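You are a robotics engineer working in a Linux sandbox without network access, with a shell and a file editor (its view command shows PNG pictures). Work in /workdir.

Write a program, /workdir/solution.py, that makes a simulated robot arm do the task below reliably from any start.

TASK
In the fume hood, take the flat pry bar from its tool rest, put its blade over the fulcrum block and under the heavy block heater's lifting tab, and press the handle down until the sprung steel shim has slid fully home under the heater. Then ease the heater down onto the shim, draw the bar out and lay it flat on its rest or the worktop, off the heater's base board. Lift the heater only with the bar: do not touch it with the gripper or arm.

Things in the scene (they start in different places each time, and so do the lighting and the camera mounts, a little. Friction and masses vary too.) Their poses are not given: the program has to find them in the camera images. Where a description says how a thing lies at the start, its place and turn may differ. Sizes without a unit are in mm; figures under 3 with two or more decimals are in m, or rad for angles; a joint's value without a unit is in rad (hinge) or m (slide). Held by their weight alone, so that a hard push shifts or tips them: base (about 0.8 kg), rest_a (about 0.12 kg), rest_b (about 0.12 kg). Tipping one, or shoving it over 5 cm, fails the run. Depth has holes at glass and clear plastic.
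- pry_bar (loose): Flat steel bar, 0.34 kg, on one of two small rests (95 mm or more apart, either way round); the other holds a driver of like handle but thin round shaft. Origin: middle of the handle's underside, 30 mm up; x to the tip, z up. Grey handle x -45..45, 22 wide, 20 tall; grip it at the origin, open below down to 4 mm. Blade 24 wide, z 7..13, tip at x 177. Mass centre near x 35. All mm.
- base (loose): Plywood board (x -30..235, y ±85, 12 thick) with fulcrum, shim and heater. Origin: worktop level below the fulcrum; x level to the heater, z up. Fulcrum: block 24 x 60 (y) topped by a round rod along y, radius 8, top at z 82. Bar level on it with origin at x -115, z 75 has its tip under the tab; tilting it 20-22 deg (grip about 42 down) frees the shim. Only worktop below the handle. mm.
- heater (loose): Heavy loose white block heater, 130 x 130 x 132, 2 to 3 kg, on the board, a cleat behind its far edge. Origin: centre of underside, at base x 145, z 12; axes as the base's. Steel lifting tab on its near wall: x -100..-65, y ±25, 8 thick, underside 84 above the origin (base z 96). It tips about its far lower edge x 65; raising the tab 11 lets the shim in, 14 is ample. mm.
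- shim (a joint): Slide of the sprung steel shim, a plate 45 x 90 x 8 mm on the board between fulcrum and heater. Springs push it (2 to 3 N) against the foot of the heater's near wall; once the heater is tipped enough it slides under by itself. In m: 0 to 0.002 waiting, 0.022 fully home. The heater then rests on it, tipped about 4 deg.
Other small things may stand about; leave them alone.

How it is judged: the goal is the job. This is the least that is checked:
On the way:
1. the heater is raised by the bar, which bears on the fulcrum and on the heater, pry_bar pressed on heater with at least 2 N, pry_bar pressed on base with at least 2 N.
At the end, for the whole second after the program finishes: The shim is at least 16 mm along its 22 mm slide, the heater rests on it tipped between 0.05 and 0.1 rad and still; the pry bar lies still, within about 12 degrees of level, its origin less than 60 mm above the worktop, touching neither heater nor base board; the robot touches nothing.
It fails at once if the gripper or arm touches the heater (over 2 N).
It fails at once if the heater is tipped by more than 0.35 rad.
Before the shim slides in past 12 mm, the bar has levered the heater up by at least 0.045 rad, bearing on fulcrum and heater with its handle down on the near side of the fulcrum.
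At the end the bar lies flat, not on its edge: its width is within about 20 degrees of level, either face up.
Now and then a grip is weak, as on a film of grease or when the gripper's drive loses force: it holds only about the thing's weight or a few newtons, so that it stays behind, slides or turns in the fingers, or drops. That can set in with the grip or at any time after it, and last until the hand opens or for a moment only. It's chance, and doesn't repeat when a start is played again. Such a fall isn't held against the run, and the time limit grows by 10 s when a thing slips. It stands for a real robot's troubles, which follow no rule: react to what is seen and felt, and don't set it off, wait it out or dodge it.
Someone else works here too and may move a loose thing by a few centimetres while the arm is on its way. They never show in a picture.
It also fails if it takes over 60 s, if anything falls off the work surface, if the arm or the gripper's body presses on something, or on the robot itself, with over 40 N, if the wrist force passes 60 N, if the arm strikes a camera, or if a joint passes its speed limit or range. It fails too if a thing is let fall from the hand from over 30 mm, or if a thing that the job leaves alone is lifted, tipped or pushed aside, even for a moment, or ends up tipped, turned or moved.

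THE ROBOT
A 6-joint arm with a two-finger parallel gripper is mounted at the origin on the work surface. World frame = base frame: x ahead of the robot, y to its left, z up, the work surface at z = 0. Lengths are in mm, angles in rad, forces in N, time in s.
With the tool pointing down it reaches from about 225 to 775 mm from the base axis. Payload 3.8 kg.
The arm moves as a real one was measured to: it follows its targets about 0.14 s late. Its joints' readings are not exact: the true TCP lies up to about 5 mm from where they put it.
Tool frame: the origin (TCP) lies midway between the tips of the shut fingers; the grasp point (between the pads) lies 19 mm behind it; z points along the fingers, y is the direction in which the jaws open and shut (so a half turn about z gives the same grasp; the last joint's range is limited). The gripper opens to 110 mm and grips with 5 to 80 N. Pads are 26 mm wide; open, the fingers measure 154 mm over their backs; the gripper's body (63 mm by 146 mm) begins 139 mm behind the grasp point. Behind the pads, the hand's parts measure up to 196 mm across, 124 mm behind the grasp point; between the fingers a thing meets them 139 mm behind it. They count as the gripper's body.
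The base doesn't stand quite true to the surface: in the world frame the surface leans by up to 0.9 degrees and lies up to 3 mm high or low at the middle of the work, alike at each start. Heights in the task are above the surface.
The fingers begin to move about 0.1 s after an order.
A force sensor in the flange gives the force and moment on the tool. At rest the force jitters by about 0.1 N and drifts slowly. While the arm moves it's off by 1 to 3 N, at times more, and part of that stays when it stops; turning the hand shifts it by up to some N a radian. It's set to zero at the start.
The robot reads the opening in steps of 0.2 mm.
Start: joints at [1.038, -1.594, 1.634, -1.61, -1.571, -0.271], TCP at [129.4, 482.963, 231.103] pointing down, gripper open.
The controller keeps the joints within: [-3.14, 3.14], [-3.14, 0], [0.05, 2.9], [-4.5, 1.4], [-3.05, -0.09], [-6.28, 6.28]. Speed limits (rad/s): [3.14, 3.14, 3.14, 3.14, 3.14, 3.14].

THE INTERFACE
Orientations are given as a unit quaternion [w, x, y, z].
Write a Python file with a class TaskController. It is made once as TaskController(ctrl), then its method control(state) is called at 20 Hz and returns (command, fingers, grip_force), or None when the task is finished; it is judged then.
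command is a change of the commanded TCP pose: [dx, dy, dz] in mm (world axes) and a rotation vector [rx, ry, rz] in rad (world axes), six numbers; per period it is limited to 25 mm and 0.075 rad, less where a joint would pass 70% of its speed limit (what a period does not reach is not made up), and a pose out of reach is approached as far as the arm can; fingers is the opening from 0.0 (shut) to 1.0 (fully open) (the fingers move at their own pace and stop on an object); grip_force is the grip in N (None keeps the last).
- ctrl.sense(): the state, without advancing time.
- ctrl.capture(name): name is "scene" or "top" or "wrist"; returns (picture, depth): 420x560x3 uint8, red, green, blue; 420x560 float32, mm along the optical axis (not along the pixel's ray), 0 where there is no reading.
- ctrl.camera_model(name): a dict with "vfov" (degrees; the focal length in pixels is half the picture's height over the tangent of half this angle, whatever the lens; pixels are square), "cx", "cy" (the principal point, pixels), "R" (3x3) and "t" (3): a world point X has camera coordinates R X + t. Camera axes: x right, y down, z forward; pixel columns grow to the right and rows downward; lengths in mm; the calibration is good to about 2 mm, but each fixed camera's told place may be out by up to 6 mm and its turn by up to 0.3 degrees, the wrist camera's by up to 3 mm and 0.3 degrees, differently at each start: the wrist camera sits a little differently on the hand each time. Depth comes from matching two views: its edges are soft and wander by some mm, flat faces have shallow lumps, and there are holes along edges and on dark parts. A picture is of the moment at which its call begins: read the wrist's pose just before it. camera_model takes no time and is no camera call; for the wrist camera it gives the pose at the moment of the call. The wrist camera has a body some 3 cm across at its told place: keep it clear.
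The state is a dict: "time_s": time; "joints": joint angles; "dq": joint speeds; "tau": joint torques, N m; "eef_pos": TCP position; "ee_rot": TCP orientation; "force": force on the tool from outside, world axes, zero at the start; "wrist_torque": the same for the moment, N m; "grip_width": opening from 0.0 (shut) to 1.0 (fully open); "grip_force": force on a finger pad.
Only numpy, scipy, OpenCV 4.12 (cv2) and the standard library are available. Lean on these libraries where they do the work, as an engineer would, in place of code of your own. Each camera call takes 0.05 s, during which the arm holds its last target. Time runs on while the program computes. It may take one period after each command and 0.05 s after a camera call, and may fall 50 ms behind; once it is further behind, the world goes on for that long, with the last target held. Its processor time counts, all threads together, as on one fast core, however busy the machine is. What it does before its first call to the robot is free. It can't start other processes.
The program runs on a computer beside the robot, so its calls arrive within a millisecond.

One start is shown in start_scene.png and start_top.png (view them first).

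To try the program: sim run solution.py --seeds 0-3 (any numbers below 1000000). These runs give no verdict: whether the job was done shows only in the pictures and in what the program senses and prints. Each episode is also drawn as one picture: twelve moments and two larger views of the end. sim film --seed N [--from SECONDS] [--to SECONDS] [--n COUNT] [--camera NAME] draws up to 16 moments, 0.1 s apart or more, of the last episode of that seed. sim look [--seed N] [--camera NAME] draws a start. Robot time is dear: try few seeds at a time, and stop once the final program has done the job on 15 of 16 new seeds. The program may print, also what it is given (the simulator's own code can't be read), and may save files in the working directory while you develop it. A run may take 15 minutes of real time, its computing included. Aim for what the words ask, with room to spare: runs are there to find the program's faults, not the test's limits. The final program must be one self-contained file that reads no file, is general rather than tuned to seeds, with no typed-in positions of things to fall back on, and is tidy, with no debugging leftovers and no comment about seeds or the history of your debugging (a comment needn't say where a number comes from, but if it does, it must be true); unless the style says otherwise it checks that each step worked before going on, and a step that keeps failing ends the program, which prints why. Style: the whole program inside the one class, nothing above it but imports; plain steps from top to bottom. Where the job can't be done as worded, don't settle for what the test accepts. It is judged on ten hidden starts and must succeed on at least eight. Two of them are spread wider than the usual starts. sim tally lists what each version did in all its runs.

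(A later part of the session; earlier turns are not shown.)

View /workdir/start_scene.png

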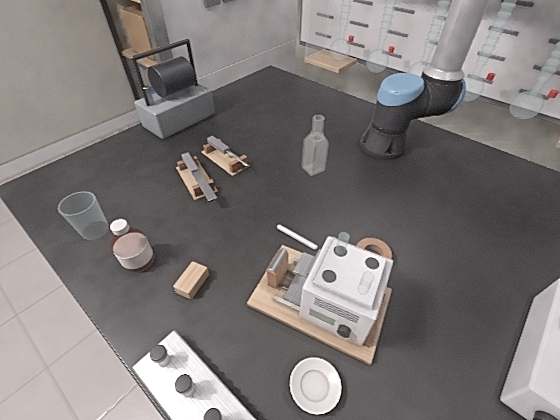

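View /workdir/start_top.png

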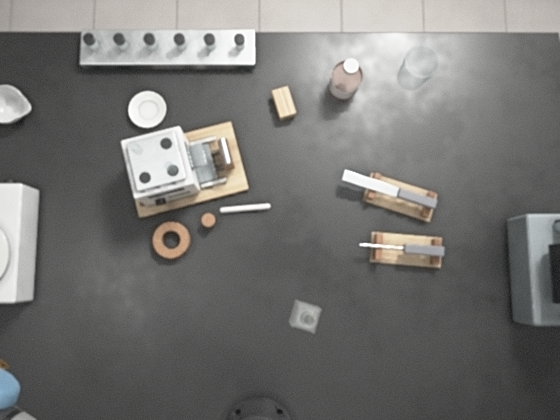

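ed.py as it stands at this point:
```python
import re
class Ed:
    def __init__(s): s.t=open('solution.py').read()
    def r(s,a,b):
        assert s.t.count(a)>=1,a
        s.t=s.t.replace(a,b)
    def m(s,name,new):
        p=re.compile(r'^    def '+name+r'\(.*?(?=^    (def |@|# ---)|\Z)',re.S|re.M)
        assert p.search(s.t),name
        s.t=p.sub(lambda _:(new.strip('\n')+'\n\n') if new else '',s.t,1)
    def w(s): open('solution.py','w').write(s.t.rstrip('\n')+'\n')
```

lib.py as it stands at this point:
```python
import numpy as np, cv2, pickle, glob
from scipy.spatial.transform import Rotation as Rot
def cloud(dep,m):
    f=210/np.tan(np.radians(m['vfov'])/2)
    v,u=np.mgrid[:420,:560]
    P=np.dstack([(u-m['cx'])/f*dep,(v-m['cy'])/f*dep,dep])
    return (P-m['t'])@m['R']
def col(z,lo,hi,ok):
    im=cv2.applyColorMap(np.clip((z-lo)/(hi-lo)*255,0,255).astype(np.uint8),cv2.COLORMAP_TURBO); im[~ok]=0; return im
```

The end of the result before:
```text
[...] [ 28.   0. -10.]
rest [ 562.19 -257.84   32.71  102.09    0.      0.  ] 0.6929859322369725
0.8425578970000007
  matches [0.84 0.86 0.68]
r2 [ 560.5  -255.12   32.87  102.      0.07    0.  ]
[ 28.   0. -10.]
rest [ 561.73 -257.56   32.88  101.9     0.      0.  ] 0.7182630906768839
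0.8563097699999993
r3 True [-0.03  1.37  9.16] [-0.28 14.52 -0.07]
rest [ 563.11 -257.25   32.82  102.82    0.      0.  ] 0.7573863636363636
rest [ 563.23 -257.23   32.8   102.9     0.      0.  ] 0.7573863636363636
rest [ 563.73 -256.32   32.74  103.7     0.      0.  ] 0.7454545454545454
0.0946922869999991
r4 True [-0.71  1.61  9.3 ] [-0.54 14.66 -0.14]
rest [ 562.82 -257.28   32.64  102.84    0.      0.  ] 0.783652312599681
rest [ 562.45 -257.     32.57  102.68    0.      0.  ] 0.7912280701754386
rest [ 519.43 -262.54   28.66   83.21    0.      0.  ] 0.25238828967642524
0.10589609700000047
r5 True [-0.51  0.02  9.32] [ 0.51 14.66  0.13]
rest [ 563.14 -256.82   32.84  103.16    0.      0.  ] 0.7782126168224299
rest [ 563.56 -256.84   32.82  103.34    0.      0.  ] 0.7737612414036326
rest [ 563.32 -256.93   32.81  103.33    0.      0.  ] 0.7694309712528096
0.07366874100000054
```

```bash
cd /workdir; python3 - <<'E'
from ed import *
e=Ed()
e.r('''        peaks = []
        for yaw in np.radians(np.arange(0, 180, 6)):
            kernel = 3 * self.stencil(yaw, -111, 111, -12, 12, 44) - self.stencil(yaw, -125, 125, -27, 27, 44)
            _, score, _, cell = cv2.minMaxLoc(cv2.filter2D(ridges, -1, kernel))
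            peaks.append((score, yaw, cell[::-1]))
''','''        peaks = []
        for yaw, kernel in self.ridge_kernels:
            scores = cv2.filter2D(ridges, -1, kernel, borderType=cv2.BORDER_CONSTANT)
            _, score, _, cell = cv2.minMaxLoc(scores[10:-10, 10:-10])
            peaks.append((score, yaw, (cell[1] + 10, cell[0] + 10)))
''')
e.r('''        self.ctrl = ctrl
''','''        self.ridge_kernels = [
            (yaw, 3 * self.stencil(yaw, -111, 111, -12, 12, 42) - self.stencil(yaw, -120, 120, -27, 27, 42))
            for yaw in np.radians(np.arange(0, 180, 6))]
        self.ctrl = ctrl
''')
e.m('cloud','''
    def cloud(self, view):
        """The world points of a view, worked out once."""
        if "cloud" not in view:
            v, u = np.nonzero(view["depth"])
            depth = view["depth"][v, u]
            rays = np.linalg.inv(view["projection"][:, :3]) @ np.array([u * depth, v * depth, depth])
            view["cloud"] = rays.T + view["eye"]
        return view["cloud"]
''')
e.m('height_map','''
    def height_map(self, points, ceiling):
        """Heights above the worktop on a grid, x down the rows, up to a ceiling."""
        x, y, z = self.apply(np.linalg.inv(self.table), points).T
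        row, column = (np.rint((a - corner) / self.CELL).astype(int) for a, corner in zip((x, y), self.MAP_CORNER))
        rows, columns = self.MAP_SHAPE
        keep = (row >= 0) & (row < rows) & (column >= 0) & (column < columns) & (z < ceiling)
        heights = np.zeros(rows * columns, np.float32)
        np.maximum.at(heights, (row * columns + column)[keep], z[keep].astype(np.float32))
        return cv2.morphologyEx(heights.reshape(rows, columns), cv2.MORPH_CLOSE, np.ones((3, 3), np.uint8))
''')
e.r("return points @ pose[:3, :3].T + pose[:3, 3]","return (pose[:3, :3] @ points.T + pose[:3, 3:]).T")
e.w()
E
OMP_NUM_THREADS=1 python3 -m cProfile -s tottime off.py | grep -v ^rest | head -60
```

```text
  matches [0.26 0.54 0.26 0.3 ]
  matches [0.48 0.47]
1.1154614980000002 [555.7  136.9   -2.81  86.79   0.     0.  ] [ 610.8  -273.81   26.51  103.92    0.13    0.06]
  matches [0.31 0.27 0.49 0.3 ]
  matches [0.44 0.46]
0.81252433 [625.25  94.45  -4.06 110.02   0.     0.  ] [ 516.5  -269.72   22.93  -85.91   -4.78    0.18]
  matches [0.3  0.26 0.48 0.29]
  matches [0.5  0.42]
0.9987946230000002 [507.98  26.78  -2.89  99.49   0.     0.  ] [ 554.64 -244.53   25.59  100.58   -1.19    0.01]
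b0 [509.86  18.55   0.25  99.16   0.     0.  ] 0.6692307692307693
b0 [509.59  18.8    0.24  99.11   0.     0.  ] 0.6699200275174133
b0 [509.9   18.42   0.25  99.35   0.     0.  ] 0.6647509578544062
shim -3.0
0.14453440499999992
b1 [510.61  17.92   1.57 100.39   0.     0.  ] 0.8006168208718847
b1 [510.59  17.91   1.6  100.34   0.     0.  ] 0.7984835952577888
b1 [510.98  18.32   1.56  99.73   0.     0.  ] 0.8220970553863249
shim -1.0
0.10783918999999997
b2 [511.53  17.25   1.68  99.56   0.     0.  ] 0.8132757210427113
b2 [511.17  16.59   1.7   99.45   0.     0.  ] 0.8006035934868052
b2 [511.63  17.17   1.64  99.59   0.     0.  ] 0.8090496775565161
shim 1.0
0.09869094599999961
  matches [0.77 0.76 0.53]
r0 [ 561.78 -255.25   32.59  102.08    0.09    0.02]
[ 28.   0. -10.]
0.6526943019999996
  matches [0.84 0.85 0.58]
r1 [ 561.26 -255.65   32.78  102.41    0.16    0.  ]
[ 28.   0. -10.]
0.6638719560000004
  matches [0.86 0.86 0.68]
r2 [ 560.39 -254.89   32.85  101.71    0.05    0.  ]
[ 28.   0. -10.]
0.6601904799999998
r3 True [-0.03  1.37  9.16] [-0.28 14.52 -0.07]
0.0832295649999999
r4 True [-0.71  1.61  9.3 ] [-0.54 14.66 -0.14]
0.08112595500000008
r5 True [-0.51  0.02  9.32] [ 0.51 14.66  0.13]
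0.07932446200000065
         1223117 function calls (1200527 primitive calls) in 7.149 seconds

   Ordered by: internal time

   ncalls  tottime  percall  cumtime  percall filename:lineno(function)
      180    3.527    0.020    3.527    0.020 {filter2D}
      333    0.401    0.001    0.401    0.001 solution.py:580(apply)
      627    0.290    0.000    0.474    0.001 solution.py:413(gaps)
       21    0.194    0.009    0.272    0.013 solution.py:404(cloud)
      627    0.132    0.000    0.132    0.000 {remap}
  120/117    0.129    0.001    0.137    0.001 {built-in method _imp.create_dynamic}
      623    0.124    0.000    0.124    0.000 {built-in method marshal.loads}
       51    0.093    0.002    0.839    0.016 solution.py:434(fit)
     7966    0.067    0.000    0.067    0.000 {built-in method numpy.array}
    849/1    0.063    0.000    7.151    7.151 {built-in method builtins.exec}
     1238    0.056    0.000    0.056    0.000 {method 'read' of '_io.BufferedReader' objects}
      312    0.049    0.000    0.240    0.001 solution.py:458(fit_height)
     4897    0.047    0.000    0.047    0.000 {method 'reduce' of 'numpy.ufunc' objects}
```

```bash
cd /workdir; python3 - <<'E'
from ed import *
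e=Ed()
e.r('''        peaks = []
        for yaw, kernel in self.ridge_kernels:
            scores = cv2.filter2D(ridges, -1, kernel, borderType=cv2.BORDER_CONSTANT)
            _, score, _, cell = cv2.minMaxLoc(scores[10:-10, 10:-10])
            peaks.append((score, yaw, (cell[1] + 10, cell[0] + 10)))
        _, ridge_yaw, middle = max(peaks)
''','''        scores = fftconvolve(np.pad(ridges, 30)[None], self.ridge_kernels, "valid", axes=(1, 2))
        turn, *cell = np.unravel_index(np.argmax(scores), scores.shape)
        ridge_yaw, middle = self.RIDGE_YAWS[turn], np.array(cell) + 42 - 30
''')
e.r('''        self.ridge_kernels = [
            (yaw, 3 * self.stencil(yaw, -111, 111, -12, 12, 42) - self.stencil(yaw, -120, 120, -27, 27, 42))
            for yaw in np.radians(np.arange(0, 180, 6))]
''','''        self.ridge_kernels = np.array([3 * self.stencil(yaw, -111, 111, -12, 12, 42)
                                       - self.stencil(yaw, -120, 120, -27, 27, 42) for yaw in self.RIDGE_YAWS])
''')
e.r("    FLIP =","    RIDGE_YAWS = np.radians(np.arange(0, 180, 6))\n    FLIP =")
e.r("from scipy.spatial","from scipy.signal import fftconvolve\nfrom scipy.spatial")
e.w()
E
OMP_NUM_THREADS=1 python3 off.py | head -9
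cat > devtail.py <<'E'

import pickle, time as _t, os
np.set_printoptions(precision=1,suppress=True,linewidth=200)
Base=TaskController
class TaskController(Base):
    def __init__(s,c):
        s.log=[];s.views=[];s.ph='';s.t0=0;super().__init__(c)
    def control(s,st):
        r=super().control(st)
        s.log.append((s.ph,st,s.target,s.base,s.in_hand))
        if r is not None and HOOK: r=HOOK(s,st,r)
        if r is None: pickle.dump((s.log,s.views,s.table),open(f'/workdir/d/r_{_t.time():.1f}.pkl','wb'))
        return r
    def look(s,n):
        v=super().look(n);s.views.append((s.state['time_s'],s.ph,n,dict(v)));return v
    def sh(s,p): return np.r_[p[:3,3],np.degrees(Rotation.from_matrix(p[:3,:3]).as_euler('ZYX'))]
    def fit(s,v,p,m,**k):
        r=super().fit(v,p,m,**k)
        if VERB and v['tolerance']<3:
            n='bar' if m is s.bar_model else 'base' if m is s.base_model else 'rest'
            if n=='bar' and s.in_hand is not None: s.say(f"   inhand {s.sh(np.linalg.inv(v['hand'])@r[0])} {r[1]:.2f}")
            else: s.say(f'   fit {n} {s.sh(r[0])} {r[1]:.2f}')
        return r
    def shim_travel(s,v):
        r=super().shim_travel(v);s.say(f"shim {r} F {s.base[:3,:3].T@s.state['force']}");return r
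def wrap(n):
    f=getattr(Base,n)
    def g(s,*a,**k):
        s.ph=n;s.t0=s.state['time_s']
        if VERB: s.say(n+(f' bar in base {s.sh(s.bar_in_base())}' if n in('lever','draw_out') else ''))
        return (yield from f(s,*a,**k))
    setattr(TaskController,n,g)
for n in 'pick_up insert lever draw_out put_away let_go search_from_top'.split(): wrap(n)
VERB=1
HOOK=None
E
cat solution.py devtail.py > dev.py; sim run dev.py --seeds 1
```

```text
  matches [0.26 0.54 0.26 0.3 ]
  matches [0.48 0.47]
2.480546129 [555.7  136.9   -2.81  86.79   0.     0.  ] [ 610.8  -273.81   26.51  103.92    0.13    0.06]
  matches [0.31 0.27 0.49 0.3 ]
  matches [0.44 0.46]
0.4899505340000001 [625.25  94.45  -4.06 110.02   0.     0.  ] [ 516.5  -269.72   22.93  -85.91   -4.78    0.18]
  matches [0.3  0.26 0.48 0.29]
  matches [0.5  0.42]
0.4689942769999993 [507.98  26.78  -2.89  99.49   0.     0.  ] [ 554.64 -244.53   25.59  100.58   -1.19    0.01]
seed 1: ran (29.4 s, 1.45 s of it while the program computed)
  peaks (forces smoothed over 0.04 s; joint_speed as a share of its limit): {'wrist_N': 9.87, 'joint_speed': 0.42}
  printed:
      0.0 s: pick_up
      4.2 s:    fit bar [ 562.6 -254.4   26.4  102.7   -0.6    0.6] 0.72
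      4.2 s:    fit bar [ 562.7 -254.7   26.4  102.4   -0.6    0.6] 0.73
      4.2 s:    fit bar [ 533.9 -129.3   22.4  -78.1   -4.    -0.6] 0.47
      5.5 s:    fit bar [ 562.2 -255.6   27.   102.6   -0.6    0.6] 0.83
      7.3 s:    inhand [-27.8   2.7  10.2  -0.4   0.    0. ] 0.84
      8.9 s:    inhand [-27.4   2.7  10.2  -0.4   0.    0. ] 0.86
      8.9 s: insert
     10.7 s:    fit base [509.8  16.5  -1.2  99.9  -0.7   0.6] 0.72
     10.8 s:    inhand [-28.1   3.2  10.2  -0.9   0.    0. ] 0.86
     12.0 s:    fit base [510.4  17.1  -0.9 100.4  -0.7   0.6] 0.67
     14.0 s:    inhand [-27.2   3.7  10.1  -1.   -0.1   0. ] 0.85
     15.0 s: lever bar in base [-105.4    0.3   75.    -0.    -0.1    0. ]
     17.6 s: shim 21.0 F [-1.8 -1.8  5.4]
     19.3 s: draw_out bar in base [-104.6   -0.    63.8    0.    -6.1   -0. ]
     19.5 s:    inhand [-27.2   3.1   9.8  -0.8  -0.7  -0. ] 0.86
     22.1 s: put_away
     23.4 s:    fit rest [ 562.4 -256.9   26.9  101.9   -0.7    0.6] 0.71
     23.4 s:    inhand [-27.9   3.5  10.1  -0.5  -0.   -0. ] 0.88
     27.9 s:    fit bar [ 565.9 -256.    26.6  103.1   -0.6    0.6] 0.75
     27.9 s:    fit bar [ 565.5 -256.4   26.6  102.4   -0.6    0.6] 0.76
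     27.9 s:    fit bar [ 535.9 -127.8   22.1  -78.4   -3.8   -0.6] 0.56
     27.9 s: done: the heater rests on the shim and the bar is put away
seed 1 drawn, picture: /workdir/pics/film_5_1.png
1 run
```

View /workdir/pics/film_5_1.png

```bash
cd /workdir; cat > lg.py <<'E'
from lib import *
import sys
np.set_printoptions(precision=1,suppress=True,linewidth=200)
log,views,table=pickle.load(open(sorted(glob.glob('d/r_*'))[int(sys.argv[1])],'rb'))
a,b=float(sys.argv[2]),float(sys.argv[3]);k=int(sys.argv[4]) if len(sys.argv)>4 else 2
for ph,st,tg,base,ih in log[::k]:
    if a<=st['time_s']<=b:
        B=np.linalg.inv(base);print(f"{st['time_s']:.2f}",ph,B[:3,:3]@st['eef_pos']+B[:3,3],'tg',(B@tg)[:3,3],'tilt %.1f'%np.degrees(np.arcsin((B@tg)[2,0])),'F',B[:3,:3]@st['force'],'M',B[:3,:3]@st['wrist_torque']*10,round(st['grip_width']*110,1),round(st['grip_force']))
V=[v for v in views if a<=v[0]<=b and v[2]=='wrist'];V=[V[i] for i in np.unique(np.linspace(0,len(V)-1,12).astype(int))]
ims=[]
for t,ph,n,v in V:
    im=col(cloud(v['depth'],v)[...,2],-10,150,v['depth']>0);cv2.putText(im,f'{t:.1f} {ph}',(5,25),0,.8,(255,255,255),2);ims.append(im)
ims+=[ims[0]*0]*(12-len(ims));cv2.imwrite('m.png',cv2.resize(np.vstack([np.hstack(ims[i:i+4]) for i in (0,4,8)]),None,fx=.75,fy=.75))
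E
python3 lg.py -1 13.5 21; python3 lg.py -1 24.5 27; python3 lg.py -1 10 24 >/dev/null
```

View /workdir/m.png

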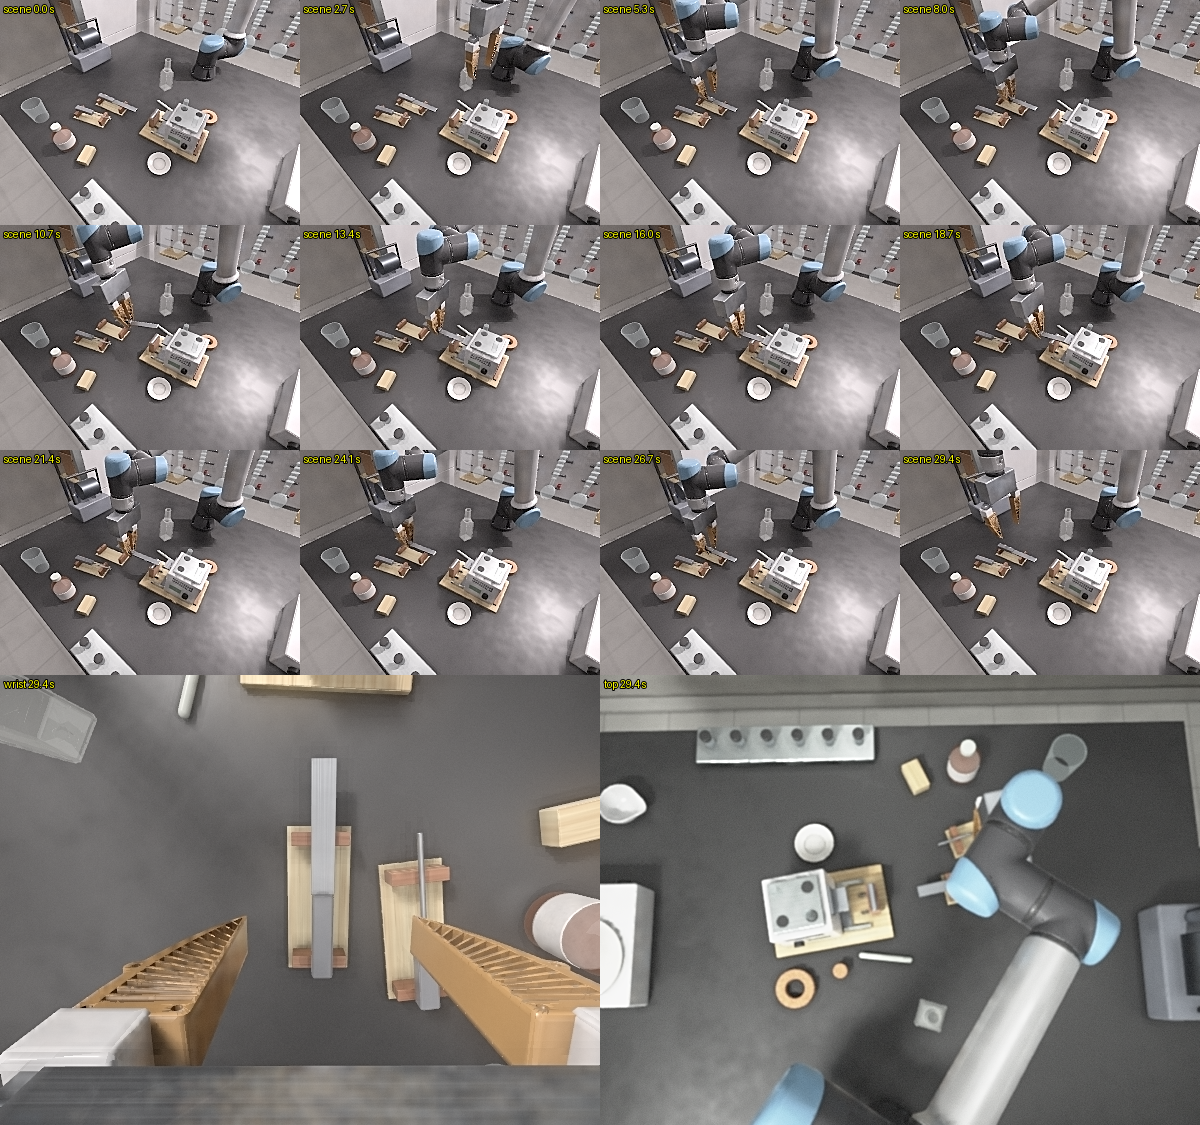

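```text
13.57 insert [-82.6  -2.5  68.5] tg [-78.2  -2.7  68.8] tilt 0.0 F [ 0.8 -1.8 -3.2] M [-0.6 -0.1  0.2] 19.4 70
13.72 insert [-79.1  -2.6  68.6] tg [-77.9  -2.7  68.8] tilt 0.0 F [ 1.1 -1.1 -3.8] M [-0.7 -0.4  0.3] 19.4 70
13.82 insert [-78.1  -2.5  68.6] tg [-77.9  -2.7  68.8] tilt 0.0 F [ 1.1 -2.1 -4. ] M [-0.7 -0.2  0.4] 19.4 70
13.92 insert [-77.8  -2.5  68.5] tg [-77.9  -2.7  68.8] tilt 0.0 F [ 1.4 -1.7 -3.8] M [-0.6 -0.1  0.2] 19.4 70
14.07 insert [-77.7  -2.5  68.5] tg [-77.9  -2.8  68.6] tilt 0.0 F [ 1.1 -1.6 -3.6] M [-0.7  0.2  0.2] 19.4 70
14.17 insert [-77.8  -2.5  68.5] tg [-77.9  -2.8  68.2] tilt 0.0 F [ 1.  -1.9 -3.7] M [-0.6  0.1  0.2] 19.4 70
14.27 insert [-77.8  -2.6  68.3] tg [-78.   -2.8  67.6] tilt 0.0 F [ 1.1 -1.8 -3.8] M [-0.6  0.1  0.3] 19.4 70
14.42 insert [-77.8  -2.6  67.7] tg [-78.1  -2.9  66.9] tilt 0.0 F [ 1.3 -1.3 -4. ] M [-0.6  0.1  0.1] 19.4 70
14.52 insert [-77.9  -2.6  67.2] tg [-78.2  -2.9  66.2] tilt -0.0 F [ 1.5 -1.3 -3.6] M [-0.6  0.1  0.2] 19.4 70
14.67 insert [-78.   -2.6  66.2] tg [-78.2  -2.9  65.5] tilt -0.0 F [ 1.4 -1.7 -3.4] M [-0.6  0.1  0.1] 19.4 70
14.77 insert [-78.1  -2.7  65.8] tg [-78.3  -3.   64.9] tilt -0.0 F [ 1.5 -1.8 -3.3] M [-0.7  0.2  0.2] 19.4 70
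14.87 insert [-78.1  -2.8  65.2] tg [-78.4  -3.   64.2] tilt -0.0 F [ 1.7 -1.2 -2.1] M [ 0.  -1.2  0.3] 19.4 70
15.02 lever [-78.2  -2.9  64.9] tg [-78.8  -3.2  64.8] tilt 0.0 F [ 1.2 -0.9  0.9] M [ 1.3 -4.1  0.6] 19.4 70
15.12 lever [-78.3  -3.   64.9] tg [-78.6  -3.2  64.1] tilt 0.5 F [ 2.1 -0.6  1.2] M [ 0.9 -5.1  0.5] 19.4 70
15.22 lever [-78.4  -3.1  64.6] tg [-78.3  -3.2  63. ] tilt 1.3 F [ 2.1 -0.8  0.8] M [ 0.7 -5.1  0.4] 19.4 70
15.37 lever [-78.3  -3.2  63.5] tg [-78.   -3.2  61.5] tilt 2.5 F [ 1.3 -1.6  1.6] M [ 0.1 -4.9  0.5] 19.4 70
15.47 lever [-78.   -3.2  62.5] tg [-77.5  -3.2  59.9] tilt 3.6 F [ 1.2 -1.4  1.3] M [-0.1 -3.9  0.3] 19.4 70
15.57 lever [-77.7  -3.3  61.2] tg [-77.1  -3.2  58.4] tilt 4.7 F [ 1.8 -1.4  0.7] M [-0.5 -4.1  0.3] 19.4 70
15.72 lever [-77.3  -3.2  59.4] tg [-76.6  -3.2  56.9] tilt 5.8 F [ 1.5 -1.6  0.9] M [-0.6 -2.1  0.2] 19.4 70
15.82 lever [-76.9  -3.3  58.2] tg [-76.1  -3.2  55.5] tilt 7.0 F [ 1.2 -1.6  0.2] M [-1.  -1.3  0.1] 19.4 70
15.97 lever [-76.3  -3.3  56.2] tg [-75.6  -3.2  54. ] tilt 8.1 F [2.5 0.  6.8] M [ 3.4 -6.1  1.1] 19.4 70
16.07 lever [-75.9  -3.5  55.6] tg [-75.   -3.2  52.5] tilt 9.2 F [2.6 1.3 9.6] M [ 6.3 -6.5  2.5] 19.4 70
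16.17 lever [-75.5  -3.5  54.3] tg [-74.4  -3.2  51.1] tilt 10.3 F [3.  0.3 9.5] M [ 5.2 -5.6  2.2] 19.4 70
16.32 lever [-74.8  -3.5  52.5] tg [-73.8  -3.2  49.7] tilt 11.5 F [ 2.9 -0.4  9.3] M [ 4.2 -5.   2.1] 19.4 70
16.42 lever [-74.3  -3.6  51.4] tg [-73.2  -3.2  48.3] tilt 12.6 F [ 1.9 -0.2  8.7] M [ 3.7 -3.8  2. ] 19.4 70
16.57 lever [-73.6  -3.6  49.4] tg [-72.5  -3.2  46.9] tilt 13.7 F [ 1.2 -0.3  7.9] M [ 2.  -1.2  1.4] 19.4 70
16.67 lever [-73.1  -3.6  48.4] tg [-71.8  -3.2  45.5] tilt 14.8 F [ 0.6 -0.4  8.1] M [2.  0.7 1.4] 19.4 70
16.77 lever [-72.5  -3.6  47.1] tg [-71.1  -3.2  44.1] tilt 15.9 F [ 0.2 -0.8  7.6] M [1.2 1.2 1.3] 19.4 70
16.92 lever [-71.8  -3.5  45.4] tg [-70.4  -3.2  42.9] tilt 17.0 F [-0.8 -2.2  2.6] M [-1.6  7.8 -0.2] 19.4 70
17.02 lever [-71.2  -3.5  44.2] tg [-69.9  -3.2  42.1] tilt 17.6 F [-1.1 -1.6  5.1] M [-0.8  6.5  0.2] 19.4 70
17.17 lever [-70.6  -3.6  42.9] tg [-69.7  -3.2  41.8] tilt 17.9 F [-1.4 -1.4  6. ] M [-0.5  8.1  0.4] 19.4 70
17.27 lever [-70.4  -3.6  42.5] tg [-69.7  -3.2  41.8] tilt 17.9 F [-1.6 -1.5  5.7] M [-0.6  8.4  0.3] 19.4 70
17.37 lever [-70.3  -3.6  42.3] tg [-69.7  -3.2  41.8] tilt 17.9 F [-1.9 -1.9  5.3] M [-0.6  8.7  0.2] 19.4 70
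17.47 lever [-70.2  -3.6  42.3] tg [-69.7  -3.2  41.8] tilt 17.9 F [-1.8 -1.8  5.5] M [-1.   9.7  0. ] 19.4 70
17.57 lever [-70.2  -3.6  42.3] tg [-69.7  -3.2  41.8] tilt 17.9 F [-2.  -1.9  5.7] M [-1.3 10.1 -0.2] 19.4 70
17.72 lever [-70.2  -3.6  42.3] tg [-69.9  -3.2  42.1] tilt 17.6 F [-1.8 -2.   5.4] M [-1.2  9.9 -0.2] 19.4 70
17.82 lever [-70.3  -3.6  42.3] tg [-70.4  -3.2  42.9] tilt 17.0 F [-2.1 -1.9  4.4] M [-1.5 11.4 -0.3] 19.4 70
17.92 lever [-70.7  -3.5  42.6] tg [-71.   -3.2  44.1] tilt 16.0 F [-4.  -2.5  2.3] M [-1.8 18.9 -0.5] 19.4 70
18.07 lever [-71.4  -3.5  43.7] tg [-71.8  -3.2  45.5] tilt 14.9 F [-3.5 -1.9  2.6] M [-1.4 17.7 -0.2] 19.4 70
18.17 lever [-71.8  -3.3  44.5] tg [-72.5  -3.2  46.8] tilt 13.7 F [-2.2 -1.8 -0.8] M [-1.5 13.  -0.4] 19.4 70
18.32 lever [-72.2  -3.2  46.2] tg [-73.1  -3.2  48.2] tilt 12.6 F [-0.8 -1.8 -1. ] M [-0.6  8.   0.2] 19.4 70
18.42 lever [-72.7  -3.2  47.2] tg [-73.8  -3.2  49.6] tilt 11.5 F [-0.5 -1.2 -0.7] M [-0.6  6.3  0.2] 19.4 70
18.52 lever [-73.3  -3.2  48.4] tg [-74.4  -3.2  51. ] tilt 10.4 F [-0.2 -1.3 -0.2] M [-0.4  6.   0.4] 19.4 70
18.67 lever [-74.   -3.2  50.2] tg [-75.   -3.2  52.4] tilt 9.3 F [-0.7 -1.9 -0.7] M [-0.3  5.1  0.5] 19.4 70
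18.77 lever [-74.6  -3.2  51.3] tg [-75.5  -3.2  53.9] tilt 8.2 F [ 0.3 -1.6 -0.3] M [0.2 4.  0.5] 19.4 70
18.92 lever [-75.3  -3.2  53.3] tg [-76.1  -3.2  55.3] tilt 7.0 F [-0.6 -1.2 -0.1] M [0.2 4.2 0.6] 19.4 70
19.02 lever [-75.7  -3.2  54.3] tg [-76.4  -3.2  56.4] tilt 6.2 F [-0.2 -1.2 -0.2] M [0.3 2.5 0.7] 19.4 70
19.12 lever [-76.1  -3.2  55.5] tg [-76.6  -3.2  57. ] tilt 5.7 F [-0.2 -0.8 -0.4] M [0.8 2.9 0.6] 19.4 70
19.27 draw_out [-76.5  -3.2  56.7] tg [-76.7  -3.2  57.2] tilt 5.6 F [-0.3 -1.3 -0.2] M [0.3 2.3 0.5] 19.4 70
19.37 draw_out [-76.6  -3.2  57.1] tg [-76.7  -3.2  57.2] tilt 5.6 F [-0.2 -1.6 -0.2] M [0.6 2.  0.8] 19.4 70
19.47 draw_out [-76.7  -3.2  57.2] tg [-76.7  -3.2  57.2] tilt 5.6 F [-0.2 -1.4 -0.1] M [0.6 1.6 0.7] 19.4 70
19.62 draw_out [-76.7  -3.2  57.2] tg [-76.9  -3.2  58.2] tilt 5.3 F [ 0.2 -1.5 -0.2] M [0.4 1.2 0.6] 19.4 70
19.72 draw_out [-76.8  -3.2  57.5] tg [-77.5  -3.1  60.6] tilt 4.4 F [ 0.6 -1.4 -0.7] M [-0.9  0.5  0.1] 19.4 70
19.82 draw_out [-77.1  -3.1  58.8] tg [-78.3  -2.9  64.4] tilt 2.9 F [ 0.4 -2.  -3.1] M [-1.2  2.3  0.1] 19.4 70
19.97 draw_out [-77.7  -2.8  61.8] tg [-79.1  -2.8  67.4] tilt 1.8 F [ 1.3 -1.9 -4.2] M [-0.7  2.8  0.2] 19.4 70
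20.07 draw_out [-78.4  -2.6  64.6] tg [-79.5  -2.7  69.2] tilt 1.1 F [ 1.1 -0.5 -3.8] M [-0.6  1.6  0.1] 19.4 70
20.22 draw_out [-79.   -2.6  68. ] tg [-80.1  -2.7  69.5] tilt 1.0 F [ 1.9 -1.3 -3.5] M [-0.7  0.8  0.2] 19.4 70
20.32 draw_out [-79.4  -2.5  68.9] tg [-83.   -2.7  69.4] tilt 1.0 F [ 1.6 -1.5 -4.3] M [-0.6  0.1  0.2] 19.4 70
20.42 draw_out [-80.8  -2.5  69.1] tg [-88.2  -2.7  69.2] tilt 1.0 F [ 2.2 -2.1 -4.3] M [-0.7 -0.2  0.2] 19.4 70
20.57 draw_out [-85.9  -2.5  69.1] tg [-95.1  -2.7  69. ] tilt 1.0 F [ 1.1 -1.7 -3.4] M [-0.6  0.8  0.2] 19.4 70
20.67 draw_out [-90.2  -2.5  68.9] tg [-102.    -2.7   68.8] tilt 1.0 F [ 1.7 -1.5 -3.3] M [-0.6  0.   0.2] 19.4 70
20.77 draw_out [-96.3  -2.5  68.7] tg [-109.    -2.7   68.6] tilt 1.0 F [ 1.4 -1.4 -3.3] M [-0.7  0.6  0.2] 19.4 70
20.92 draw_out [-104.6   -2.5   68.5] tg [-115.9   -2.7   68.4] tilt 1.0 F [ 1.7 -0.9 -4. ] M [-0.6  0.   0.1] 19.4 70
24.57 put_away [-249.6   -6.2   39.1] tg [-249.9   -6.5   27.8] tilt -0.0 F [ 1.2 -1.3 -3.3] M [-0.7  0.3  0.2] 19.4 70
24.67 put_away [-249.6   -6.2   32.2] tg [-250.    -6.5   25.7] tilt -0.0 F [ 1.8 -1.7 -3.5] M [-0.7  0.3  0.2] 19.4 70
24.77 put_away [-249.6   -6.3   27.8] tg [-250.    -6.5   25.7] tilt -0.0 F [ 1.2 -2.3 -3.7] M [-0.6  0.2  0.3] 19.4 70
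24.87 put_away [-249.7   -6.3   25.9] tg [-250.    -6.5   25.7] tilt -0.0 F [ 1.2 -1.6 -3. ] M [-0.7  0.3  0.2] 19.4 70
24.97 put_away [-249.7   -6.3   25.5] tg [-250.    -6.5   25.6] tilt -0.0 F [ 1.2 -1.9 -3. ] M [-0.6  0.2  0.2] 19.4 70
25.07 put_away [-249.8   -6.3   25.3] tg [-250.    -6.5   25.2] tilt -0.0 F [ 1.  -1.9 -3. ] M [-0.7  0.3  0.3] 19.4 70
25.17 put_away [-249.8   -6.3   25.2] tg [-250.    -6.5   24.5] tilt -0.0 F [ 1.2 -1.9 -2.6] M [-0.6  0.3  0.3] 19.4 70
25.27 put_away [-249.8   -6.3   24.7] tg [-250.    -6.5   23.6] tilt -0.0 F [ 1.1 -2.  -2.5] M [-0.7  0.3  0.1] 19.4 70
25.37 put_away [-249.8   -6.4   24. ] tg [-250.    -6.5   22.7] tilt -0.0 F [ 1.4 -1.8 -3. ] M [-0.6  0.2  0.3] 19.4 70
25.47 put_away [-249.8   -6.3   23.2] tg [-250.    -6.5   21.8] tilt -0.0 F [ 1.3 -1.6 -2.8] M [-0.6  0.3  0.3] 19.4 70
25.57 put_away [-249.8   -6.3   22.3] tg [-250.    -6.5   20.9] tilt -0.0 F [ 1.5 -1.8 -3. ] M [-0.7  0.2  0.3] 19.4 70
25.67 put_away [-250.    -6.6   21.8] tg [-249.8   -6.3   21.9] tilt 0.0 F [ 2.9 -1.   6.4] M [ 3.  -3.9 -0. ] 19.4 70
25.77 put_away [-250.    -6.6   21.9] tg [-249.8   -6.3   21.9] tilt 0.0 F [ 1.3 -2.7  0.7] M [-3.   2.   0.3] 19.4 70
25.87 put_away [-249.9   -6.4   21.9] tg [-249.8   -6.3   21.9] tilt 0.0 F [ 1.5 -2.4 -0.2] M [-2.5  2.1  0.4] 19.4 70
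25.97 put_away [-249.9   -6.4   21.9] tg [-249.8   -6.3   21.9] tilt 0.0 F [ 1.4 -2.5 -0.1] M [-2.3  2.2  0.4] 19.4 70
26.07 put_away [-249.8   -6.3   21.9] tg [-249.8   -6.3   21.9] tilt 0.0 F [ 1.5 -2.   0.2] M [-0.7  0.2  0.3] 28.4 0
26.17 put_away [-249.8   -6.3   21.9] tg [-249.8   -6.3   21.9] tilt 0.0 F [ 1.5 -1.9  0.2] M [-0.6  0.2  0.2] 47.2 0
26.27 put_away [-249.8   -6.3   21.9] tg [-249.8   -6.3   21.9] tilt 0.0 F [ 1.4 -2.   0.2] M [-0.7  0.2  0.2] 49.7 0
26.37 put_away [-249.8   -6.3   21.9] tg [-249.8   -6.3   21.9] tilt 0.0 F [ 1.5 -2.   0.2] M [-0.7  0.1  0.2] 50.0 0
26.47 put_away [-249.8   -6.3   21.9] tg [-249.7   -6.3   28. ] tilt 0.0 F [ 1.6 -2.  -0.4] M [-0.8  0.2  0.3] 50.0 0
26.57 put_away [-249.7   -6.2   23.9] tg [-249.6   -6.1   42.4] tilt 0.0 F [ 1.6 -2.  -1.6] M [-0.7  0.1  0.2] 50.0 0
26.67 put_away [-249.5   -6.    31.8] tg [-249.3   -5.9   64.9] tilt 0.0 F [ 1.3 -1.6 -1.7] M [-0.7  0.2  0.3] 50.0 0
26.77 put_away [-249.4   -5.9   47.5] tg [-249.    -5.6   89.6] tilt 0.0 F [ 1.  -1.6 -0.2] M [-0.6  0.2  0.3] 50.0 0
26.87 put_away [-249.4   -6.    69.3] tg [-248.7   -5.4  114.2] tilt 0.0 F [ 1.3 -1.5 -0.6] M [-0.8  0.1  0.2] 50.0 0
26.97 put_away [-249.3   -5.9   93.3] tg [-248.5   -5.1  138.8] tilt 0.0 F [ 1.5 -1.5 -0.2] M [-0.6  0.1  0.3] 50.0 0
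Traceback (most recent call last):
  File "/workdir/lg.py", line 9, in <module>
    V=[v for v in views if a<=v[0]<=b and v[2]=='wrist'];V=[V[i] for i in np.unique(np.linspace(0,len(V)-1,12).astype(int))]
                                                            ~^^^
IndexError: list index out of range
```

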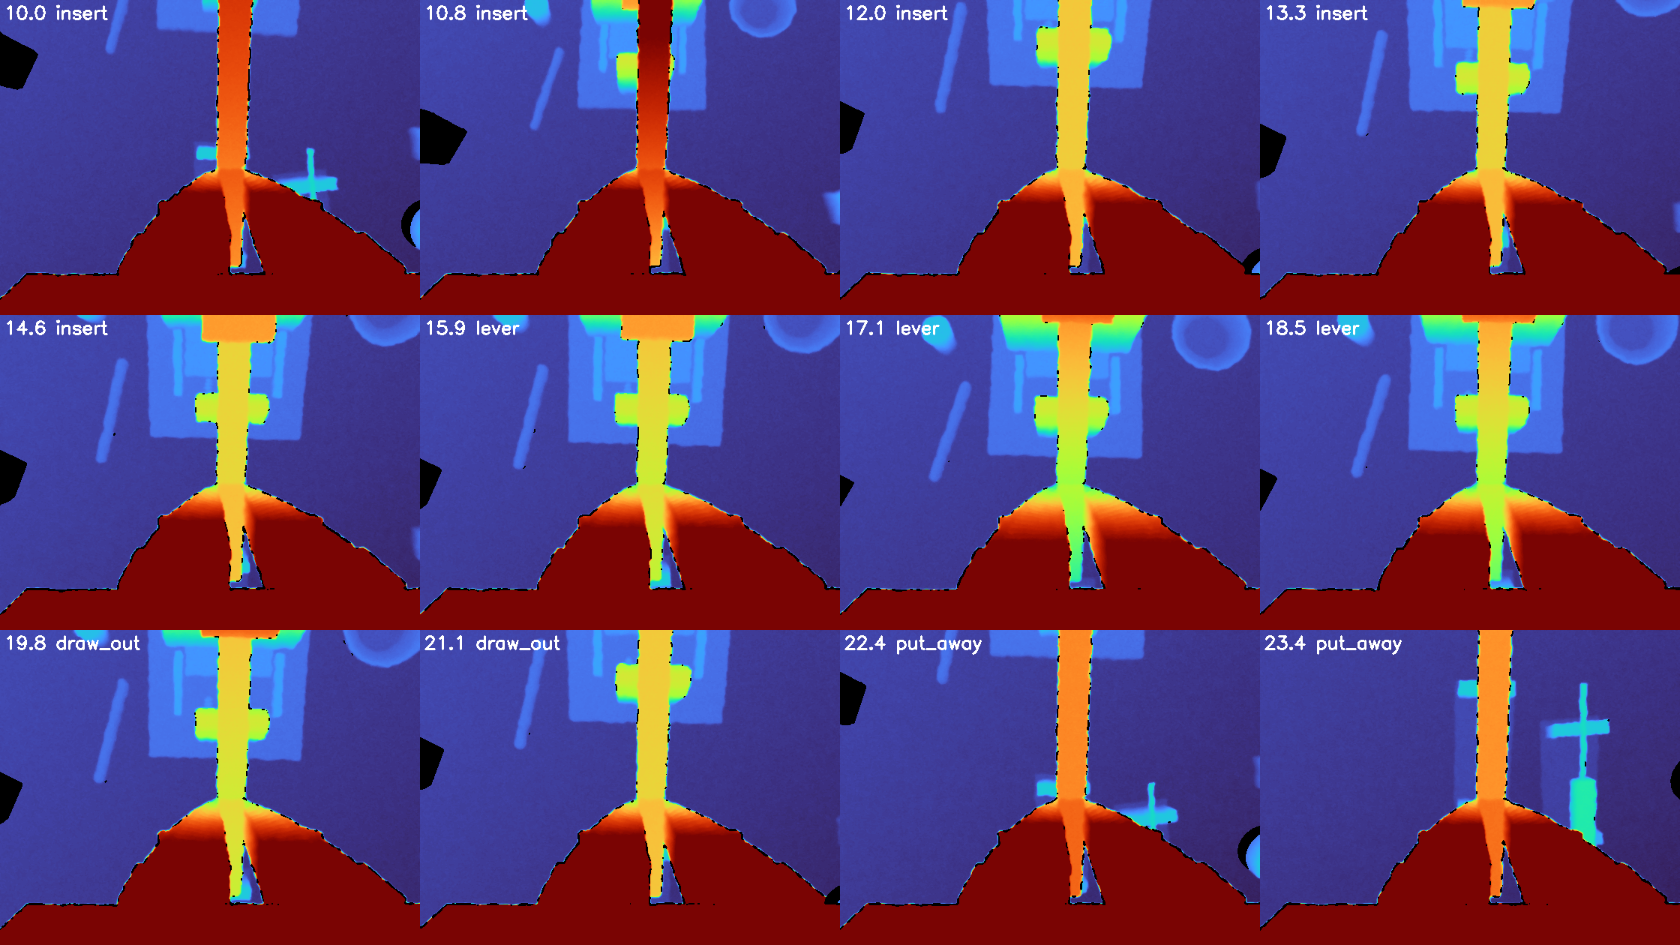

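```bash
cd /workdir; sim run dev.py --seeds 2-7
```

```text
seed 2: ran (30.29 s, 0.69 s of it while the program computed)
  peaks (forces smoothed over 0.04 s; joint_speed as a share of its limit): {'wrist_N': 6.94, 'joint_speed': 0.42}
  printed:
      0.0 s: pick_up
      3.7 s:    fit bar [ 608.  -276.6   25.5  104.4   -0.5    0.4] 0.74
      3.7 s:    fit bar [ 608.  -276.1   25.4  104.6   -0.6    0.4] 0.73
      3.7 s:    fit bar [ 575.3 -149.3   21.9  -75.    -3.7   -0.6] 0.50
      4.8 s:    fit bar [ 609.4 -276.2   25.8  105.    -0.7    0.4] 0.80
      6.6 s:    inhand [-28.4   0.5  10.3  -0.6   0.1   0. ] 0.90
      8.2 s:    inhand [-28.    0.5  10.2  -0.6   0.1   0. ] 0.86
      8.2 s: insert
     10.8 s:    fit base [550.8 136.1  -1.3  87.4  -0.3   0.5] 0.71
     10.8 s:    inhand [-28.4   0.5  10.3  -0.6   0.1   0. ] 0.87
     12.0 s:    fit base [547.5 137.7  -0.9  86.3  -0.3   0.5] 0.70
     14.0 s:    inhand [-27.7   0.5  10.3  -0.6   0.1   0. ] 0.86
     15.1 s: lever bar in base [-105.6    0.1   75.     0.    -0.     0. ]
     17.7 s: shim 23.0 F [-1.2  0.1  3.7]
     19.4 s: draw_out bar in base [-104.6    0.    63.7    0.    -6.2    0. ]
     19.6 s:    inhand [-28.4   0.5  10.1  -0.6  -0.4   0. ] 0.87
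     22.2 s: put_away
     24.2 s:    fit rest [ 609.8 -276.7   26.2  104.8   -0.4    0.4] 0.76
     24.3 s:    inhand [-28.1   0.9  10.1  -1.    0.   -0. ] 0.91
     28.8 s:    fit bar [ 611.9 -276.    25.5  105.6   -0.6    0.4] 0.73
     28.8 s:    fit bar [ 613.1 -274.5   25.4  106.5   -0.6    0.4] 0.74
     28.8 s:    fit bar [ 576.7 -149.6   22.2  -73.1   -4.1   -0.3] 0.42
     28.8 s: done: the heater rests on the shim and the bar is put away
seed 3: ran (31.69 s, 0.59 s of it while the program computed)
  peaks (forces smoothed over 0.04 s; joint_speed as a share of its limit): {'wrist_N': 7.36, 'joint_speed': 0.44}
  printed:
      0.0 s: pick_up
      3.9 s:    fit bar [ 518.6 -256.9   23.9  -87.6   -3.8   -0.3] 0.59
      3.9 s:    fit bar [ 524.2 -389.2   28.3   92.5   -0.5    0.7] 0.81
      3.9 s:    fit bar [ 518.7 -257.3   24.1  -87.6   -3.7   -0.4] 0.57
      5.0 s:    fit bar [ 525.9 -388.8   28.4   93.3   -0.6    0.7] 0.80
      6.8 s:    inhand [-28.3   1.4  10.2  -1.    0.   -0. ] 0.92
      8.4 s:    inhand [-28.3   1.7  10.1  -1.2  -0.   -0. ] 0.90
      8.4 s: insert
     11.5 s:    fit base [626.3 104.3   0.2 111.3  -0.3   0.6] 0.61
     11.6 s:    inhand [-28.3   1.4  10.1  -1.   -0.   -0. ] 0.91
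     12.8 s:    fit base [625.5 105.5  -0.2 113.1  -0.3   0.6] 0.65
     14.8 s:    inhand [-27.1   0.7  10.   -0.6  -0.1   0. ] 0.84
     15.9 s: lever bar in base [-105.4   -0.2   75.     0.1   -0.     0. ]
     18.5 s: shim 21.5 F [-2.2  0.6  5.7]
     20.1 s: draw_out bar in base [-104.6    0.    63.8    0.    -6.1    0. ]
     20.4 s:    inhand [-27.6   1.6   9.8  -0.9  -0.6   0. ] 0.88
     23.0 s: put_away
     25.7 s:    fit rest [ 526.  -389.9   28.9   92.5   -0.1    0.7] 0.65
     25.8 s:    inhand [-27.6   1.4  10.   -0.6  -0.    0. ] 0.88
     30.3 s:    fit bar [ 528.3 -390.2   28.2   93.4   -0.6    0.7] 0.79
     30.3 s:    fit bar [ 528.7 -389.4   28.1   93.5   -0.6    0.6] 0.80
     30.3 s:    fit bar [ 520.8 -258.2   23.1  -87.7   -4.    -0.8] 0.62
     30.3 s: done: the heater rests on the shim and the bar is put away
seed 4: ran (31.25 s, 0.75 s of it while the program computed)
  peaks (forces smoothed over 0.04 s; joint_speed as a share of its limit): {'wrist_N': 12.46, 'joint_speed': 0.46}
  printed:
      0.0 s: pick_up
      3.4 s:    fit bar [ 449.7 -201.    26.4   98.1   -0.6    0.7] 0.78
      3.4 s:    fit bar [ 449.3 -200.9   26.4   98.1   -0.6    0.7] 0.78
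      3.4 s:    fit bar [432.8 -70.7  22.4 -83.4  -3.9  -0.8] 0.52
      4.5 s:    fit bar [ 449.4 -200.9   26.4   97.7   -0.6    0.7] 0.82
      6.3 s:    inhand [-28.    1.2  10.3  -0.5   0.1   0. ] 0.93
      7.9 s:    inhand [-27.5   1.1  10.2  -0.3   0.    0. ] 0.92
      7.9 s: insert
     10.9 s:    fit base [657.6 210.5  -2.6 105.5  -0.4   0.6] 0.64
     10.9 s:    inhand [-27.5  -0.7  10.1   0.2   0.    0. ] 0.91
     12.1 s:    fit base [656.5 210.3  -3.6 105.9  -0.5   0.6] 0.66
     14.1 s:    inhand [-27.1   1.2  10.   -0.8  -0.    0. ] 0.91
     15.5 s: lever bar in base [-105.8    0.6   75.    -0.3   -0.     0. ]
     18.1 s: shim 20.5 F [-2.6 -1.1  8.7]
     19.7 s: draw_out bar in base [-104.7   -0.1   64.     0.    -6.1   -0. ]
     20.0 s:    inhand [-27.7   1.3   9.8  -0.4  -0.6  -0. ] 0.90
     22.6 s: put_away
     25.2 s:    fit rest [ 448.7 -200.3   26.7   97.1   -0.3    0.7] 0.69
     25.2 s:    inhand [-27.7   0.9  10.3  -0.1   0.1  -0. ] 0.93
     29.7 s:    fit bar [ 451.3 -199.1   26.1   97.6   -0.6    0.7] 0.82
     29.7 s:    fit bar [ 450.2 -199.3   26.2   97.2   -0.6    0.7] 0.81
     29.7 s:    fit bar [433.7 -69.1  22.3 -82.6  -3.8  -0.8] 0.53
     29.7 s: done: the heater rests on the shim and the bar is put away
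seed 5: stopped at 45.87 s: the program stopped with an error, or used up its computing time (45.87 s, 0.77 s of it while the program computed)
  peaks (forces smoothed over 0.04 s; joint_speed as a share of its limit): {'wrist_N': 12.11, 'joint_speed': 0.42}
  printed:
    Traceback (most recent call last):
      File "/workdir/dev.py", line 622, in control
        if r is None: pickle.dump((s.log,s.views,s.table),open(f'/workdir/d/r_{_t.time():.1f}.pkl','wb'))
                      ~~~~~~~~~~~^^^^^^^^^^^^^^^^^^^^^^^^^^^^^^^^^^^^^^^^^^^^^^^^^^^^^^^^^^^^^^^^^^^^^^^^
    OSError: [Errno 27] File too large
      0.0 s: pick_up
      3.5 s:    fit bar [ 546.1 -227.5   26.    97.3   -0.7    0.6] 0.77
      3.5 s:    fit bar [ 546.  -226.8   26.1   97.1   -0.7    0.6] 0.78
      3.5 s:    fit bar [528.7 -96.3  22.  -83.7  -3.7  -0.6] 0.56
      4.7 s:    fit bar [ 544.9 -228.4   26.2   96.9   -0.8    0.6] 0.81
      6.5 s:    inhand [-28.   -1.2  10.3   0.    0.1   0. ] 0.90
      7.1 s: the bar slipped in the fingers
      7.1 s: let_go
      7.4 s:    inhand [-27.1  -0.6   0.8  -0.2   0.2  -0. ] 0.86
     10.6 s: pick_up
     12.2 s:    fit bar [ 621.7 -228.3   -4.9   97.2   -0.7    0.6] 0.79
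     12.2 s:    fit bar [ 622.9 -228.3   -4.8   97.5   -0.7    0.6] 0.77
     12.2 s:    fit bar [605.4 -93.  -10.3 -82.6  -4.1  -0.7] 0.62
     13.4 s:    fit bar [ 621.2 -227.5   -4.7   96.7   -0.8    0.6] 0.81
     15.2 s:    inhand [-28.8   1.   -4.2  -1.    0.3  -0. ] 0.87
     16.8 s:    inhand [-29.5   0.5  -4.2  -0.9   0.2  -0. ] 0.86
     16.8 s: insert
     19.1 s:    fit base [548.8  99.5  -0.8  98.   -0.4   0.6] 0.69
     19.2 s:    inhand [-29.5   1.1  -4.2  -1.1   0.2  -0. ] 0.81
     20.4 s:    fit base [548.2 100.8  -2.   98.9  -0.4   0.6] 0.67
     22.4 s:    inhand [-29.5   0.2  -4.4  -0.2   0.1   0. ] 0.85
     24.1 s: the blade did not meet the fulcrum
     24.1 s: let_go
     24.3 s:    inhand [-28.7   0.5  -5.7  -1.2  -2.4   0. ] 0.88
     25.7 s: pick_up
     27.1 s:    fit bar [566.   -1.3  59.1  99.5  -7.6   0.4] 0.73
     27.1 s:    fit bar [567.9 -24.3  56.   98.6  -7.8   0.3] 0.53
     27.1 s:    fit bar [549.7 103.2  69.1 -80.5   2.6  -0.5] 0.32
     28.3 s:    fit bar [565.2  -1.6  60.   99.   -7.6   0.5] 0.80
     30.1 s:    inhand [-30.4  -0.4  10.3   0.4   0.2   0. ] 0.91
     30.1 s: insert
     31.2 s:    inhand [-30.4  -0.2  10.2  -0.3  -0.    0. ] 0.90
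     32.6 s: lever bar in base [-106.     0.2   75.    -0.2   -0.1    0. ]
     35.2 s: shim 22.5 F [-5.   0.9  9.9]
     36.9 s: draw_out bar in base [-104.6    0.1   63.7    0.    -6.1    0. ]
     37.1 s:    inhand [-30.4  -0.6   9.4   0.1  -1.5  -0. ] 0.91
     39.7 s: put_away
     41.3 s:    fit rest [ 546.3 -228.9   26.6   97.3   -0.4    0.6] 0.70
     41.3 s:    inhand [-30.   -0.2  10.2  -0.3   0.   -0. ] 0.89
     45.8 s:    fit bar [ 548.1 -228.7   25.9   97.6   -0.8    0.6] 0.76
     45.8 s:    fit bar [ 548.1 -228.7   25.9   97.6   -0.8    0.6] 0.76
     45.8 s:    fit bar [530.  -95.5  21.1 -82.5  -3.9  -0.7] 0.57
     45.8 s: done: the heater rests on the shim and the bar is put away
seed 6: ran (31.47 s, 0.67 s of it while the program computed)
  peaks (forces smoothed over 0.04 s; joint_speed as a share of its limit): {'wrist_N': 9.48, 'joint_speed': 0.42}
  printed:
      0.0 s: pick_up
      3.7 s:    fit bar [ 517.9 -170.6   26.   -90.7   -4.    -0.5] 0.47
      3.7 s:    fit bar [ 518.  -301.2   30.5   90.    -0.4    0.6] 0.74
      3.7 s:    fit bar [ 518.  -170.4   25.6  -91.    -4.    -0.5] 0.53
      4.8 s:    fit bar [ 516.8 -301.7   30.2   89.2   -0.5    0.6] 0.79
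      6.6 s:    inhand [-27.1  -1.1  10.2   0.6   0.2   0. ] 0.88
      8.2 s:    inhand [-27.1  -0.7  10.2   0.3   0.1   0. ] 0.88
      8.2 s: insert
     11.2 s:    fit base [606.9 177.7   2.5 100.8  -0.1   0.6] 0.66
     11.2 s:    inhand [-27.5   0.6  10.1  -0.1   0.1   0. ] 0.88
     12.4 s:    fit base [605.3 178.9   1.9 100.5  -0.1   0.6] 0.67
     14.4 s:    inhand [-27.1   0.8  10.1  -0.3   0.1   0. ] 0.88
     15.7 s: lever bar in base [-105.8    0.2   75.    -0.1   -0.     0. ]
     18.3 s: shim 21.0 F [-2.5  2.9  7.9]
     19.9 s: draw_out bar in base [-104.5    0.    63.8    0.    -6.2    0. ]
     20.2 s:    inhand [-26.7  -1.2   9.8   0.8  -0.5  -0. ] 0.85
     22.8 s: put_away
     25.3 s:    fit rest [ 517.8 -302.7   31.1   88.9    0.     0.6] 0.73
     25.4 s:    inhand [-26.9   0.9  10.   -0.3   0.1  -0. ] 0.93
     30.0 s:    fit bar [ 519.9 -302.7   30.2   89.4   -0.6    0.6] 0.79
     30.0 s:    fit bar [ 521.2 -303.    30.1   90.2   -0.5    0.6] 0.79
     30.0 s:    fit bar [ 520.6 -172.3   25.7  -91.    -3.8   -0.5] 0.58
     30.0 s: done: the heater rests on the shim and the bar is put away
seed 7: ran (31.11 s, 0.56 s of it while the program computed)
  peaks (forces smoothed over 0.04 s; joint_speed as a share of its limit): {'wrist_N': 9.32, 'joint_speed': 0.42}
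  printed:
      0.0 s: pick_up
      3.6 s:    fit bar [ 583.1 -167.8   24.2  -81.9   -3.9   -0.8] 0.49
      3.6 s:    fit bar [ 603.1 -297.7   28.2   98.4   -0.5    0.4] 0.78
      3.6 s:    fit bar [ 583.  -167.5   24.4  -80.9   -4.1   -0.7] 0.47
      4.8 s:    fit bar [ 602.3 -296.8   28.    99.1   -0.6    0.4] 0.80
      6.7 s:    inhand [-27.6   1.5  10.2  -0.4   0.   -0. ] 0.89
      8.3 s:    inhand [-27.6   1.6  10.1  -0.9   0.1  -0. ] 0.90
      8.3 s: insert
     11.2 s:    fit base [589.2 183.7   1.1  70.8  -0.    0.5] 0.66
     11.2 s:    inhand [-27.6   2.1  10.1  -0.9   0.   -0. ] 0.91
     12.4 s:    fit base [589.1 182.9   0.9  70.5  -0.    0.5] 0.65
     14.4 s:    inhand [-27.6   1.5   9.9  -0.4  -0.2  -0. ] 0.89
     15.6 s: lever bar in base [-106.    -0.1   75.     0.2   -0.1    0. ]
     18.2 s: shim 21.5 F [-4.2  2.2  8.6]
     19.9 s: draw_out bar in base [-104.6   -0.1   63.8    0.    -6.2   -0. ]
     20.1 s:    inhand [-27.6   3.    9.9  -1.9  -0.6   0. ] 0.92
     22.7 s: put_away
     25.1 s:    fit rest [ 603.1 -297.7   28.3   98.9   -0.3    0.4] 0.70
     25.2 s:    inhand [-27.6   2.1  10.   -0.9   0.    0. ] 0.88
     29.7 s:    fit bar [ 606.6 -297.9   28.   100.1   -0.6    0.4] 0.77
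     29.7 s:    fit bar [ 606.5 -297.1   28.1   99.9   -0.6    0.4] 0.76
     29.7 s:    fit bar [ 583.3 -169.2   24.4  -80.8   -3.7   -0.2] 0.49
     29.7 s: done: the heater rests on the shim and the bar is put away
seed 2 drawn, picture: /workdir/pics/film_11_2.png
seed 3 drawn, picture: /workdir/pics/film_11_3.png
seed 4 drawn, picture: /workdir/pics/film_11_4.png
seed 5 drawn, picture: /workdir/pics/film_11_5.png
seed 6 drawn, picture: /workdir/pics/film_11_6.png
seed 7 drawn, picture: /workdir/pics/film_11_7.png
6 run
```

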